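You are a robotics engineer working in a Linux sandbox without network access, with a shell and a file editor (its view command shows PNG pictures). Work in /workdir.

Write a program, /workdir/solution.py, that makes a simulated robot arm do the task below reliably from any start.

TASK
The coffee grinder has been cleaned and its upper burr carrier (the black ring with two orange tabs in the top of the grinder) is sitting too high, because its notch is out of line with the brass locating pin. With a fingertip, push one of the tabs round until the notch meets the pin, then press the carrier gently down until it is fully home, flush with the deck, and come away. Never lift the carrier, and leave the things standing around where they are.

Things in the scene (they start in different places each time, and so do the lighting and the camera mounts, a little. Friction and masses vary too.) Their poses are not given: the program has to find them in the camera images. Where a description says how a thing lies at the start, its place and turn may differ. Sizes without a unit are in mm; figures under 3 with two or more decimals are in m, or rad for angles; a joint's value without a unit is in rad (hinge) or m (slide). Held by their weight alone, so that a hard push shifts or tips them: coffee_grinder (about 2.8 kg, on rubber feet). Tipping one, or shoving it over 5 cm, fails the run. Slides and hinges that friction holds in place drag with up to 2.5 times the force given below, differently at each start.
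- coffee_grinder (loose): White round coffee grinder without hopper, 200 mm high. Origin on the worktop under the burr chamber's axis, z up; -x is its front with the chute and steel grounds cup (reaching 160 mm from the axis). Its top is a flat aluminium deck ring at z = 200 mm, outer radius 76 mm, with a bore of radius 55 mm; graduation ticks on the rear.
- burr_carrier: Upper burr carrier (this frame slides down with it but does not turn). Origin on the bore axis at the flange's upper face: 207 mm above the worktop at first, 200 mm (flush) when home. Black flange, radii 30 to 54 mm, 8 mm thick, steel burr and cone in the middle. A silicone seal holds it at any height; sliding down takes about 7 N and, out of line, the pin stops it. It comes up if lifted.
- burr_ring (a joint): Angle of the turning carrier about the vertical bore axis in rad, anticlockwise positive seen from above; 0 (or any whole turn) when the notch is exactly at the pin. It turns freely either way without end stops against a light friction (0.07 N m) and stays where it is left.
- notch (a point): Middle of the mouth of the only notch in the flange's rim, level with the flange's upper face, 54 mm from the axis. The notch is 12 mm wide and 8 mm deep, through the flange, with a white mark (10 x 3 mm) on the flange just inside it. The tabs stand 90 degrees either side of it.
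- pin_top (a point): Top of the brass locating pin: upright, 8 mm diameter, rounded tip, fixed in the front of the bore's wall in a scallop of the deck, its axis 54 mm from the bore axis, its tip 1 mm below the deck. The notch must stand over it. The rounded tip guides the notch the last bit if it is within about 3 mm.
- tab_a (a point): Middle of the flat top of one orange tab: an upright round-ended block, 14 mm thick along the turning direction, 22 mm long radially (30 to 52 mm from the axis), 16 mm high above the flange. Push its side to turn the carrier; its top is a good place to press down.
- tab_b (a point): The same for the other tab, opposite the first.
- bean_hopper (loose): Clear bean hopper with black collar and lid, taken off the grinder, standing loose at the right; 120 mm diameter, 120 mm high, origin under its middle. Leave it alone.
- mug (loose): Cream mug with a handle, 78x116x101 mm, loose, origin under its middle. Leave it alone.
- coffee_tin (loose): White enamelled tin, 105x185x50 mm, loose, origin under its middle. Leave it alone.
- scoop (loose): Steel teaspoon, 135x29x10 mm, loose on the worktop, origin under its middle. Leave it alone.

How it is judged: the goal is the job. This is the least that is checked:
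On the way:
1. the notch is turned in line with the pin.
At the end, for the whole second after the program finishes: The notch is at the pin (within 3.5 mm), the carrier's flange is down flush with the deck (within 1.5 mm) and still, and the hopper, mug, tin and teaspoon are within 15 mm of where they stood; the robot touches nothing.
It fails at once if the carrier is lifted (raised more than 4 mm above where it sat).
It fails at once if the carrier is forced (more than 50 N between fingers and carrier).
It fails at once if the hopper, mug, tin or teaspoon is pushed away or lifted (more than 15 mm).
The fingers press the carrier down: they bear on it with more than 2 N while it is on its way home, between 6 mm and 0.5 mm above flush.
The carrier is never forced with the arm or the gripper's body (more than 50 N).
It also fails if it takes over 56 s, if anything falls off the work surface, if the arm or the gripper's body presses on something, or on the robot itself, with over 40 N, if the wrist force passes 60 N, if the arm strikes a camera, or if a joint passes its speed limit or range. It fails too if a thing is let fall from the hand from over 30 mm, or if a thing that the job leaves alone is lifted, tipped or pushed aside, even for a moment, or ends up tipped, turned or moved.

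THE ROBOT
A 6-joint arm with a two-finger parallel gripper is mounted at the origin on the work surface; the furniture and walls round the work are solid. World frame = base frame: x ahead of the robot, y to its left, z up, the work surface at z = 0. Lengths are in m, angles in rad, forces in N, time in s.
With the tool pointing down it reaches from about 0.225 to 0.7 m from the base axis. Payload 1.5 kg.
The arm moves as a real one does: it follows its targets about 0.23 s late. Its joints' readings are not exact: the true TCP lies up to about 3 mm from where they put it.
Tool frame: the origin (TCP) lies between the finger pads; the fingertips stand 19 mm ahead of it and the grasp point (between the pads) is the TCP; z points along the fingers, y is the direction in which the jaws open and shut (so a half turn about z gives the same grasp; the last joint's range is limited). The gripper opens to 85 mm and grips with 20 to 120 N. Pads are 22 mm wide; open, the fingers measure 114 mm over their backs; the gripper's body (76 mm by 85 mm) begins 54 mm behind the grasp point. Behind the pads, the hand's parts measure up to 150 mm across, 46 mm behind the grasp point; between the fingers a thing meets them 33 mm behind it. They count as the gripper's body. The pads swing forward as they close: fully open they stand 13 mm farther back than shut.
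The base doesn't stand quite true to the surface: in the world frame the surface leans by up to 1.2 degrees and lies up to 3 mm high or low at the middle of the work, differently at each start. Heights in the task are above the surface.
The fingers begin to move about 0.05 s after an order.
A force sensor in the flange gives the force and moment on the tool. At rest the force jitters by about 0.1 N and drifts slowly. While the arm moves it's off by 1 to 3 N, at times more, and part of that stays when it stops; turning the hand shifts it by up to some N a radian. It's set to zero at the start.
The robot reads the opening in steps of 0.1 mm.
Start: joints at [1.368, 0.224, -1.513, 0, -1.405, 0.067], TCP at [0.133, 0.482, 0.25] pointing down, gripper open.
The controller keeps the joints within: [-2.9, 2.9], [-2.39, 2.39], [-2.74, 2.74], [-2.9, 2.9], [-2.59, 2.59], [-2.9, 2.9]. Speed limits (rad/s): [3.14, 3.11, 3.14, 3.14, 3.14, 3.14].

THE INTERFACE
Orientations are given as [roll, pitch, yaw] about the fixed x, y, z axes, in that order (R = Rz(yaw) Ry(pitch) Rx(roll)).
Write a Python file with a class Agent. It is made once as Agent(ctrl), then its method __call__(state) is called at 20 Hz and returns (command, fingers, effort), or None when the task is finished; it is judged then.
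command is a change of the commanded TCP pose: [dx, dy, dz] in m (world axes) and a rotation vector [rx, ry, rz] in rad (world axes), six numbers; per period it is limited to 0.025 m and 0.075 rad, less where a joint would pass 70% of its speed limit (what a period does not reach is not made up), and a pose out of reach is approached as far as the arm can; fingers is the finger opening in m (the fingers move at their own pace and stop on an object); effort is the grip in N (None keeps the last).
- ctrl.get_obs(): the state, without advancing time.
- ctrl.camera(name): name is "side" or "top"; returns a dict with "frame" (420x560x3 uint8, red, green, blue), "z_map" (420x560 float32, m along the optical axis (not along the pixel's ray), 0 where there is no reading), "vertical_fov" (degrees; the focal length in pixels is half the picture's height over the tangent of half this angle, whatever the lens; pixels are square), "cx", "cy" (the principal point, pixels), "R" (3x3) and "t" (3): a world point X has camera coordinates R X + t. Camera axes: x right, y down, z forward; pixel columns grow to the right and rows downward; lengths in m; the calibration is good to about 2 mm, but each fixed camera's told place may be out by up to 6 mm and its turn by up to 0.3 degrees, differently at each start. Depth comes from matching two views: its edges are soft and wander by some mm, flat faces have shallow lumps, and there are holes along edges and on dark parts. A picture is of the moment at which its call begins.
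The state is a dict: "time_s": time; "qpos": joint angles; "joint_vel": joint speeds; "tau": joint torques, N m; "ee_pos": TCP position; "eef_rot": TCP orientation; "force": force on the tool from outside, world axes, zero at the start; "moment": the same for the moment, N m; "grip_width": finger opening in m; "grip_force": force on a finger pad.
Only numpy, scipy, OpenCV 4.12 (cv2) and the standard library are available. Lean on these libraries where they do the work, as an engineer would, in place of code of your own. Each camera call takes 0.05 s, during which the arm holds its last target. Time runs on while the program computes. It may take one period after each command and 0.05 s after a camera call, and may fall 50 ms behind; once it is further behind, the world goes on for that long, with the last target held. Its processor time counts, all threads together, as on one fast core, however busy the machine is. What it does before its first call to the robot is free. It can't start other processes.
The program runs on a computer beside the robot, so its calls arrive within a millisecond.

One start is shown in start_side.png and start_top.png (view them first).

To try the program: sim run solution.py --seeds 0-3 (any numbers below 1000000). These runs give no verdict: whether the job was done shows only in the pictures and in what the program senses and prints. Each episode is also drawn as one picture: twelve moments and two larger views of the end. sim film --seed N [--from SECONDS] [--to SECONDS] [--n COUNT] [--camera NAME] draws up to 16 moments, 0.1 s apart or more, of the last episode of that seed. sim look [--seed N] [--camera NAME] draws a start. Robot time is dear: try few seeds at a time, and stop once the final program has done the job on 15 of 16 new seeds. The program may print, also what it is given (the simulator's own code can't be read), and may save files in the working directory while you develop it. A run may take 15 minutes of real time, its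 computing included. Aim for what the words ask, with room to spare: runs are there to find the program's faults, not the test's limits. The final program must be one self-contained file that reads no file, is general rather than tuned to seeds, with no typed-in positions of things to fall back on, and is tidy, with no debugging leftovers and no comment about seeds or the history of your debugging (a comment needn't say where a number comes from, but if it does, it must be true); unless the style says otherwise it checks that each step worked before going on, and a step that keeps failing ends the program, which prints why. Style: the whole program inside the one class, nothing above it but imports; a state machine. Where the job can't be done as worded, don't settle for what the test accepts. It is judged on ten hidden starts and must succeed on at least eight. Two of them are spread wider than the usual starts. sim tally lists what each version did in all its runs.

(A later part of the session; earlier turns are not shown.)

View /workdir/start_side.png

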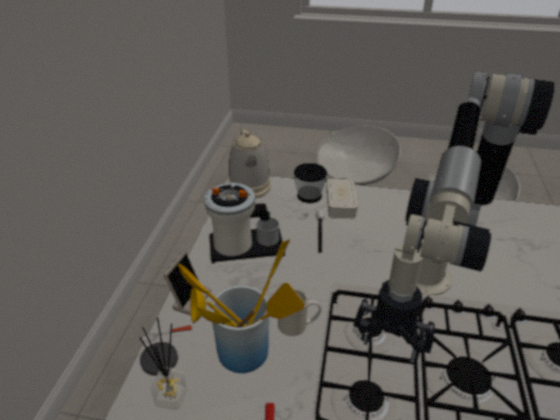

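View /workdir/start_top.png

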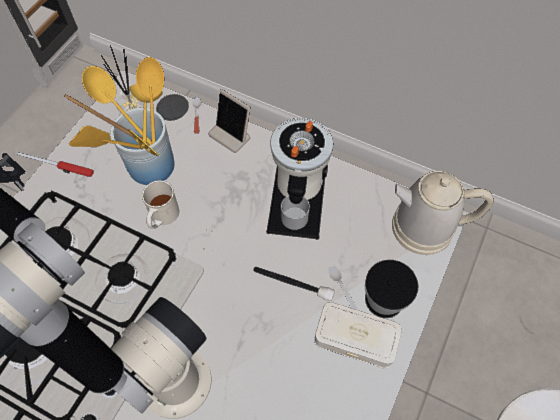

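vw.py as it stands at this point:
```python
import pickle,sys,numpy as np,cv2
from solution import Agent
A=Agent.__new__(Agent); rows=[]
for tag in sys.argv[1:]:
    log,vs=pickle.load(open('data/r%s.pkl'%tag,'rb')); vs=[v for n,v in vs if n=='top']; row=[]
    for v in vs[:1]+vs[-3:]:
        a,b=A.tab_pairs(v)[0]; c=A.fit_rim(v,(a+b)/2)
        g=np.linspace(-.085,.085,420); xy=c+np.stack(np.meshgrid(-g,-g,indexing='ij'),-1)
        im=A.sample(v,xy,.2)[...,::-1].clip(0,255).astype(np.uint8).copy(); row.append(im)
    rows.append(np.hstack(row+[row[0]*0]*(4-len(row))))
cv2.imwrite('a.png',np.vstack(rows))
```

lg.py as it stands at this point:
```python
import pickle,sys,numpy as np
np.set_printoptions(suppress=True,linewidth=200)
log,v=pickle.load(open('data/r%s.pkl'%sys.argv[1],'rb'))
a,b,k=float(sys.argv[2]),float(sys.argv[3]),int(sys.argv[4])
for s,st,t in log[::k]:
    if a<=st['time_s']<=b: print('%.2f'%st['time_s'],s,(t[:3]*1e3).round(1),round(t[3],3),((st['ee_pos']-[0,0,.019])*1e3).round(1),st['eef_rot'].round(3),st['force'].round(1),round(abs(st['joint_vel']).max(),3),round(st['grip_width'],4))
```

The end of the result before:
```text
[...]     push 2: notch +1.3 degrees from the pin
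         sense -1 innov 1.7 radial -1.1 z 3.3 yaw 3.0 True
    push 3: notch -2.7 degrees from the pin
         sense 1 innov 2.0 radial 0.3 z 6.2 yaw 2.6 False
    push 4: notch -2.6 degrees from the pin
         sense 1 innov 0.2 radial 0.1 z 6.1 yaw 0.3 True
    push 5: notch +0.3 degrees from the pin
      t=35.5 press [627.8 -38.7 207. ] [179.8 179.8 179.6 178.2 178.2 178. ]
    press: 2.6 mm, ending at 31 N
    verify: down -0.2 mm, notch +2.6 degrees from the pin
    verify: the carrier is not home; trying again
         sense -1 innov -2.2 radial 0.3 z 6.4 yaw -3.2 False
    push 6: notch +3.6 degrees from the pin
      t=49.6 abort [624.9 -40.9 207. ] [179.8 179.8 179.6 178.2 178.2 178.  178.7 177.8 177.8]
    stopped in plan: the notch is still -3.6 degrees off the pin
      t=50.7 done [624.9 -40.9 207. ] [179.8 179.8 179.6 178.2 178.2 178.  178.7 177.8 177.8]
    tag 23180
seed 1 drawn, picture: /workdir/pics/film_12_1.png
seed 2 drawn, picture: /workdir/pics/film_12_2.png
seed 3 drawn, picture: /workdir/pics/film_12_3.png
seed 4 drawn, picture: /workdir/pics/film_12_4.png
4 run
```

```bash
cd /workdir; python3 vw.py 22572 23765 23180; python3 lg.py 22572 6 20 3 | grep -v inspect; echo; python3 lg.py 23765 29.5 34 3
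```

View /workdir/a.png

```text
6.05 lower [519.4 108.6 220.8] -1.712 [519.5 108.9 224.1] [ 3.142  0.    -1.712] [-4.3  1.7  0.7] 0.024 0.0
6.20 lower [519.4 108.6 219.3] -1.712 [519.5 108.9 222.6] [ 3.142  0.    -1.712] [-3.1  1.6  0.2] 0.023 0.0
6.35 lower [519.4 108.6 217.8] -1.712 [519.5 108.9 221.1] [ 3.142  0.    -1.712] [-3.1  1.1  0. ] 0.025 0.0
6.50 lower [519.4 108.6 216.3] -1.712 [519.5 108.9 219.6] [ 3.142  0.    -1.712] [-4.1  0.6 -0.3] 0.021 0.0
6.65 lower [519.4 108.6 214.8] -1.712 [519.4 108.9 218.1] [ 3.142  0.    -1.712] [-4.1  1.2 -0.2] 0.024 0.0
6.80 lower [519.4 108.6 213.3] -1.712 [519.5 108.9 216.6] [ 3.142  0.    -1.712] [-2.7  1.2 -0.3] 0.022 0.0
6.95 lower [519.4 108.6 211.8] -1.712 [519.5 108.9 215.1] [ 3.142  0.    -1.712] [-3.5  1.5  0.1] 0.024 0.0
7.10 lower [519.4 108.6 210.3] -1.712 [519.5 108.9 213.6] [ 3.142  0.    -1.712] [-4.1  1.1  0.3] 0.02 0.0
7.25 lower [519.4 108.6 208.8] -1.712 [519.5 108.9 212.1] [ 3.142  0.    -1.712] [-4.8  1.3  0.4] 0.024 0.0
7.40 lower [519.4 108.6 207.3] -1.712 [519.4 108.9 210.6] [ 3.142  0.    -1.712] [-4.1  1.9  0.2] 0.022 0.0
7.55 lower [519.4 108.6 205.8] -1.712 [519.5 108.9 209.1] [ 3.142  0.    -1.712] [-4.2  1.2  0.3] 0.023 0.0
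7.70 lower [519.5 108.9 209.7] -1.712 [519.6 108.9 208.2] [-3.141  0.    -1.712] [-5.2  1.2  5.6] 0.014 0.0
7.85 lower [519.5 108.8 211.9] -1.712 [519.6 108.9 208. ] [-3.141  0.    -1.712] [-5.4  1.2  6.2] 0.004 0.0
8.00 lower [519.4 108.6 214.1] -1.712 [519.6 108.9 208. ] [-3.141  0.    -1.712] [-5.2  1.   6.2] 0.002 0.0
8.15 lower [519.4 108.6 214.4] -1.712 [519.3 108.9 208.5] [ 3.141 -0.    -1.712] [-2.2  2.1  2.2] 0.034 0.0
8.30 lower [519.4 108.6 214.4] -1.712 [518.5 108.6 210.4] [ 3.137 -0.002 -1.712] [-4.   1.8 -0.2] 0.036 0.0
8.45 push [518.6 109.  214.4] -1.692 [519.1 108.8 212. ] [ 3.138 -0.001 -1.712] [-2.8  1.  -0.4] 0.014 0.0
8.60 push [515.4 110.4 214.4] -1.613 [519.1 108.8 212.7] [ 3.138 -0.001 -1.708] [-2.9  0.8 -0.8] 0.133 0.0
8.75 push [510.5 112.1 214.4] -1.494 [519.3 108.8 215.7] [-3.14   0.001 -1.668] [-2.8  0.8 -1.4] 0.404 0.0
8.90 push [505.5 113.1 214.4] -1.374 [517.1 108.7 217.8] [-3.137  0.001 -1.585] [-2.8  1.1 -0.1] 0.63 0.0
9.05 push [500.3 113.5 214.4] -1.255 [511.6 109.5 217.6] [-3.14   0.    -1.475] [-3.5  0.3  0.4] 0.71 0.0
9.20 push [495.1 113.4 214.4] -1.136 [505.8 110.2 217.6] [ 3.14   0.    -1.358] [-3.5  0.9 -1.6] 0.737 0.0
9.35 push [490.  112.6 214.4] -1.017 [501.5 110.8 217.8] [-3.14  0.   -1.24] [-0.9  1.7  2.6] 0.749 -0.0
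9.50 push [485.  111.2 214.3] -0.898 [496.3 110.6 218.1] [-3.14  -0.    -1.121] [-1.7  0.7  0.6] 0.755 -0.0
9.65 push [480.2 109.2 214.3] -0.778 [491.4 110.2 218.1] [-3.139 -0.    -1.001] [-0.8  3.4  1.9] 0.764 -0.0
9.80 push [475.7 106.6 214.2] -0.659 [486.2 109.2 218.1] [-3.14  -0.    -0.881] [-3.7  6.2  1.3] 0.771 -0.0
9.95 push [471.6 103.6 214.2] -0.54 [481.1 107.7 218.1] [-3.14 -0.   -0.76] [-4.7  7.5  2. ] 0.78 -0.0
10.10 push [467.8 100.1 214.1] -0.421 [476.3 106.2 218. ] [-3.141 -0.    -0.639] [-3.3  4.3  1.2] 0.792 -0.0
10.25 push [464.4  96.1 214. ] -0.302 [471.9 104.3 217.9] [-3.141 -0.    -0.517] [-4.5  3.   1.9] 0.796 -0.0
10.40 push [461.6  91.8 213.9] -0.183 [467.5 101.  217.8] [ 3.141  0.001 -0.397] [-8.1  6.7  3.4] 0.808 -0.0
10.55 push [459.3  87.1 213.8] -0.063 [463.5  97.5 217.7] [ 3.141  0.004 -0.277] [-9.5  7.7  4.7] 0.815 -0.0
10.70 push [457.5  82.3 213.8] 0.056 [460.1  93.5 217.6] [-3.141  0.006 -0.158] [-12.2   9.6   7.1] 0.822 -0.0
10.85 push [456.4  77.2 213.7] 0.175 [457.6  88.8 217.7] [-3.14   0.006 -0.039] [-14.9   7.1   9.9] 0.826 -0.0
11.00 push [455.8  72.1 213.6] 0.294 [455.8  83.8 218. ] [-3.14   0.006  0.081] [-15.3   6.7  11.5] 0.832 -0.0
11.15 push [455.9  66.9 213.5] 0.413 [454.6  78.7 218.2] [-3.139  0.006  0.2  ] [-16.9   8.1  14.5] 0.836 -0.0
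11.30 push [456.6  61.8 213.4] 0.533 [454.2  73.5 218.6] [-3.138  0.006  0.319] [-18.4   6.2  18.7] 0.839 -0.0
11.45 push [457.9  56.7 213.3] 0.652 [454.4  68.2 218.7] [-3.138  0.005  0.437] [-19.5   5.6  21.2] 0.842 -0.0
11.60 push [455.1  63.1 219.9] 0.721 [455.1  63.1 218.9] [-3.137  0.004  0.556] [-21.8   6.1  25.9] 0.84 -0.0
11.75 push [452.6  66.8 219.9] 0.721 [455.4  59.5 219.1] [-3.137  0.004  0.66 ] [-19.1   1.9  21. ] 0.417 -0.0
11.90 push [452.6  66.8 220.7] 0.721 [454.8  62.3 220.8] [-3.139  0.     0.698] [-7.7  0.6 -4. ] 0.08 -0.0
12.05 push [452.6  66.8 227.5] 0.721 [454.1  64.6 221.6] [-3.14  -0.001  0.71 ] [-1.5 -0.5 -1. ] 0.023 -0.0
12.20 push [452.6  66.8 238.1] 0.721 [453.5  65.  223.2] [ 3.142 -0.001  0.715] [-0.1 -1.8 -0.3] 0.097 -0.0
12.35 push [452.6  66.8 242.7] 0.721 [452.   65.9 230.1] [-3.14   0.002  0.718] [-0.3 -1.2  0.2] 0.141 0.0
13.55 lower [478.9 148.9 286.8] 0.712 [479.2 149.6 288.4] [ 3.141 -0.     0.721] [-1.3 -1.6 -0.1] 0.009 0.0
13.70 lower [475.4 137.9 279.3] 0.63 [479.3 149.8 288.4] [ 3.141 -0.     0.719] [-0.7 -1.7 -0.2] 0.064 0.0
13.85 lower [468.9 117.3 265.2] 0.475 [478.  147.9 285.4] [-3.141  0.004  0.687] [-0.3 -1.6  0.1] 0.335 0.0
14.00 lower [462.1  95.4 250.2] 0.311 [473.6 134.9 274.8] [-3.14   0.007  0.588] [-2.  -2.   0.2] 0.64 0.0
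14.15 lower [457.5  80.9 240.2] 0.202 [467.6 115.3 261.7] [-3.141  0.007  0.443] [ 0.3 -1.6  0.4] 0.741 0.0
14.30 lower [456.4  77.2 237.7] 0.175 [461.5  96.2 248.8] [3.141 0.008 0.304] [-0.6 -0.1  0.2] 0.563 0.0
14.45 lower [456.4  77.2 237.7] 0.175 [457.7  84.6 241.1] [3.141 0.008 0.219] [-1.9 -1.7 -0.4] 0.249 0.0
14.60 lower [456.4  77.2 237.7] 0.175 [456.9  80.2 238.8] [3.141 0.004 0.188] [-1.7 -0.5  0.6] 0.069 0.0
14.75 lower [456.4  77.2 237.3] 0.175 [456.6  78.5 238.5] [3.141 0.001 0.179] [-1.2 -1.3 -0.4] 0.019 0.0
14.90 lower [456.4  77.2 234.6] 0.175 [456.6  77.8 238.3] [3.141 0.001 0.176] [-1.8 -1.3 -0.2] 0.012 0.0
15.05 lower [456.4  77.2 229.3] 0.175 [456.6  77.5 237.2] [ 3.141 -0.     0.175] [-2.  -0.7  0.2] 0.036 0.0
15.20 lower [456.4  77.2 223.8] 0.175 [456.5  77.4 234.4] [ 3.141 -0.002  0.175] [-2.1 -0.9  0. ] 0.073 0.0
15.35 lower [456.4  77.2 218.3] 0.175 [456.5  77.3 230.5] [ 3.141 -0.004  0.175] [-1.8 -0.9  0.4] 0.082 0.0
15.50 lower [456.4  77.2 214.6] 0.175 [456.6  77.3 225.2] [ 3.141 -0.004  0.175] [-2.4 -0.6  0.6] 0.087 0.0
15.65 lower [456.4  77.2 213.7] 0.175 [456.4  77.3 219. ] [ 3.141 -0.001  0.175] [-1.7 -1.1 -0.1] 0.065 0.0
15.80 lower [456.4  77.2 213.7] 0.175 [456.4  77.3 215.6] [ 3.141 -0.     0.175] [-2.1 -0.9  0.1] 0.026 0.0
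15.95 push [456.3  77.1 213.7] 0.178 [456.5  77.3 214.7] [ 3.141 -0.     0.175] [-2.1 -0.8  0.4] 0.008 0.0
16.10 push [456.2  76.  213.6] 0.203 [456.5  77.3 214.4] [ 3.141 -0.     0.175] [-2.3 -0.7  0.7] 0.005 0.0
16.25 push [455.9  73.9 213.6] 0.252 [456.4  76.9 214.2] [3.141 0.    0.186] [-1.4 -1.5  0.3] 0.154 0.0
16.40 push [455.8  71.7 213.6] 0.303 [456.2  75.4 213.6] [3.141 0.001 0.218] [-1.  -1.6 -0.4] 0.289 0.0
16.55 push [455.8  69.5 213.5] 0.354 [456.   73.4 213. ] [3.141 0.003 0.263] [-1.1 -1.8  0.2] 0.339 0.0
16.70 push [455.9  67.2 213.5] 0.406 [455.8  71.2 212.4] [3.141 0.004 0.313] [-1.8 -1.6  0.1] 0.355 0.0
16.85 push [456.1  65.  213.4] 0.457 [455.6  69.5 211.9] [-3.14   0.005  0.364] [-3.1  1.2  1.7] 0.36 -0.0
17.00 push [456.4  62.8 213.4] 0.508 [455.5  68.4 211.6] [-3.137  0.005  0.416] [-7.2  3.4  4.5] 0.359 -0.0
17.15 push [453.   71.8 212.4] 0.516 [455.5  66.3 211.3] [-3.137  0.005  0.467] [-12.7   3.4   7.8] 0.362 -0.0
17.30 push [453.   71.8 212.4] 0.516 [455.1  65.6 211. ] [-3.137  0.006  0.497] [-7.6  0.6 10.2] 0.052 -0.0
17.45 push [453.   71.8 214.5] 0.516 [453.8  68.3 210. ] [-3.137  0.005  0.506] [-0.8 -1.  -1.4] 0.046 0.0
17.60 push [453.   71.8 223.2] 0.516 [453.3  70.8 211.6] [-3.138  0.002  0.511] [-0.5 -1.8  0.3] 0.029 0.0
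17.75 push [453.   71.8 235.4] 0.516 [452.1  71.5 214.3] [-3.139  0.002  0.514] [-1.5 -1.5 -2.1] 0.15 0.0
17.90 push [453.   71.8 241.9] 0.516 [452.5  71.9 225.5] [-3.14   0.001  0.516] [-1.5 -1.7 -0.1] 0.172 0.0
18.95 plan [479.3 150.1 287.7] 0.516 [478.7 148.9 288.3] [ 3.141 -0.002  0.517] [-1.1 -0.6 -0.3] 0.04 0.0
19.25 lower [476.3 140.5 281.4] 0.484 [479.2 150.  288.3] [ 3.141 -0.     0.515] [-1.5 -1.  -0.2] 0.008 0.0
19.40 lower [469.  116.5 265.8] 0.406 [478.6 149.3 287.2] [-3.141  0.002  0.508] [-1.6 -1.   0.2] 0.128 0.0
19.55 lower [460.8  89.3 248. ] 0.317 [474.2 136.  276. ] [-3.141  0.006  0.464] [-0.7 -0.7 -0.4] 0.435 0.0
19.70 lower [456.4  74.9 238.6] 0.27 [467.1 112.1 261. ] [-3.141  0.006  0.388] [-1.8 -1.7 -0. ] 0.496 0.0
19.85 lower [455.9  73.3 237.6] 0.265 [460.2  90.1 247.1] [-3.141  0.007  0.318] [-2.8 -2.7 -0.8] 0.317 0.0
20.00 lower [455.9  73.3 237.6] 0.265 [457.   78.7 240.3] [-3.141  0.004  0.281] [-2.  -2.4 -0.7] 0.109 0.0

29.60 press [617.6 -28.1 226.6] 1.514 [617.7 -27.7 228.4] [ 3.141 -0.     1.514] [-0.1  0.1 -0.4] 0.007 0.0
29.75 press [617.6 -28.1 225.9] 1.514 [617.6 -27.7 227.8] [ 3.141 -0.     1.514] [ 0.4  0.2 -0.2] 0.012 0.0
29.90 press [617.6 -28.1 225.1] 1.514 [617.6 -28.  227.2] [3.141 0.    1.514] [ 0.1 -0.1  0.1] 0.009 0.0
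30.05 press [617.6 -28.1 224.4] 1.514 [617.6 -28.  226.6] [3.141 0.    1.514] [0.2 0.2 0.5] 0.011 0.0
30.20 press [617.6 -28.1 223.6] 1.514 [617.6 -28.  225.3] [-3.141  0.001  1.514] [-0.5 -0.5 -0.1] 0.013 0.0
30.35 press [617.6 -28.1 222.9] 1.514 [617.6 -28.  224.6] [-3.141  0.001  1.514] [-0.1 -0.5 -0.4] 0.012 0.0
30.50 press [617.6 -28.1 222.1] 1.514 [617.6 -28.  224. ] [-3.141  0.001  1.514] [-0.3 -0.5 -1.2] 0.014 0.0
30.65 press [617.6 -28.1 221.4] 1.514 [617.6 -28.  223.3] [3.142 0.    1.514] [-0.4 -0.3 -0.7] 0.01 0.0
30.80 press [617.6 -28.1 220.6] 1.514 [617.6 -28.  222.7] [3.141 0.    1.514] [-0.4  0.2 -0.5] 0.01 0.0
30.95 press [617.6 -28.1 219.9] 1.514 [617.6 -28.  222. ] [3.141 0.    1.514] [-0.3  0.1 -0.1] 0.015 0.0
31.10 press [617.6 -28.1 219.1] 1.514 [617.6 -28.  221.3] [3.141 0.    1.514] [-0.2 -0.1 -0.4] 0.014 0.0
31.25 press [617.6 -28.1 218.4] 1.514 [617.6 -27.9 220. ] [-3.141  0.001  1.514] [-0.4 -0.1 -0.5] 0.014 0.0
31.40 press [617.6 -28.1 217.6] 1.514 [617.6 -28.  219.4] [-3.141  0.001  1.514] [-0.4  0.1 -0.5] 0.012 0.0
31.55 press [617.6 -28.1 216.9] 1.514 [617.6 -28.  218.8] [-3.142  0.001  1.514] [-0.2  0.3 -0.5] 0.009 0.0
31.70 press [617.6 -28.1 216.1] 1.514 [617.7 -28.  218.4] [3.141 0.001 1.514] [-0.9 -0.9  2.5] 0.009 -0.0
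31.85 press [617.6 -28.1 215.4] 1.514 [617.8 -28.  218. ] [3.141 0.001 1.514] [-1.4 -2.4  6. ] 0.012 -0.0
32.00 press [617.6 -28.1 214.6] 1.514 [617.8 -28.1 217.5] [3.14  0.001 1.514] [-1.1 -2.1  6.2] 0.012 -0.0
32.15 press [617.6 -28.1 213.9] 1.514 [617.8 -28.  216.8] [3.14  0.001 1.514] [-1.5 -2.   6.2] 0.015 -0.0
32.30 press [617.6 -28.1 213.1] 1.514 [617.8 -28.1 216.2] [3.14  0.001 1.514] [-1.9 -2.1  6.9] 0.01 -0.0
32.45 press [617.6 -28.1 212.4] 1.514 [617.9 -28.2 215.9] [3.139 0.    1.514] [-2.3 -1.4  9.4] 0.009 -0.0
32.60 press [617.6 -28.1 211.6] 1.514 [618.1 -28.3 215.6] [3.139 0.    1.514] [-2.8 -2.1 12. ] 0.01 -0.0
32.75 press [617.6 -28.1 210.9] 1.514 [618.2 -28.4 215.3] [3.138 0.    1.514] [-3.  -1.8 15.1] 0.011 -0.0
32.90 press [617.6 -28.1 210.1] 1.514 [618.4 -28.5 215. ] [3.137 0.    1.513] [-2.6 -2.6 17.5] 0.012 -0.0
33.05 press [617.6 -28.1 209.4] 1.514 [618.6 -28.5 214.7] [3.136 0.    1.513] [-2.7 -2.3 20.2] 0.008 -0.0
33.20 press [617.6 -28.1 208.6] 1.514 [618.8 -28.6 214.4] [3.136 0.    1.513] [-3.1 -2.4 22.5] 0.012 -0.0
33.35 press [617.6 -28.1 207.9] 1.514 [619.  -28.7 214.1] [3.135 0.    1.513] [-2.9 -3.1 25. ] 0.007 -0.0
33.50 press [617.6 -28.1 207.1] 1.514 [619.2 -28.8 213.8] [3.134 0.    1.513] [-3.5 -3.2 27.3] 0.01 -0.0
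33.65 press [617.6 -28.1 206.4] 1.514 [619.4 -28.9 213.5] [3.133 0.001 1.513] [-3.4 -2.9 29.5] 0.011 -0.0
33.80 press [619.5 -28.9 216.8] 1.513 [619.6 -29.  213.2] [3.132 0.001 1.513] [-3.4 -2.5 31. ] 0.001 -0.0
33.95 press [619.5 -28.9 226.7] 1.513 [620.1 -28.8 214.8] [3.132 0.001 1.514] [-2.   1.1 16.5] 0.088 -0.0
```

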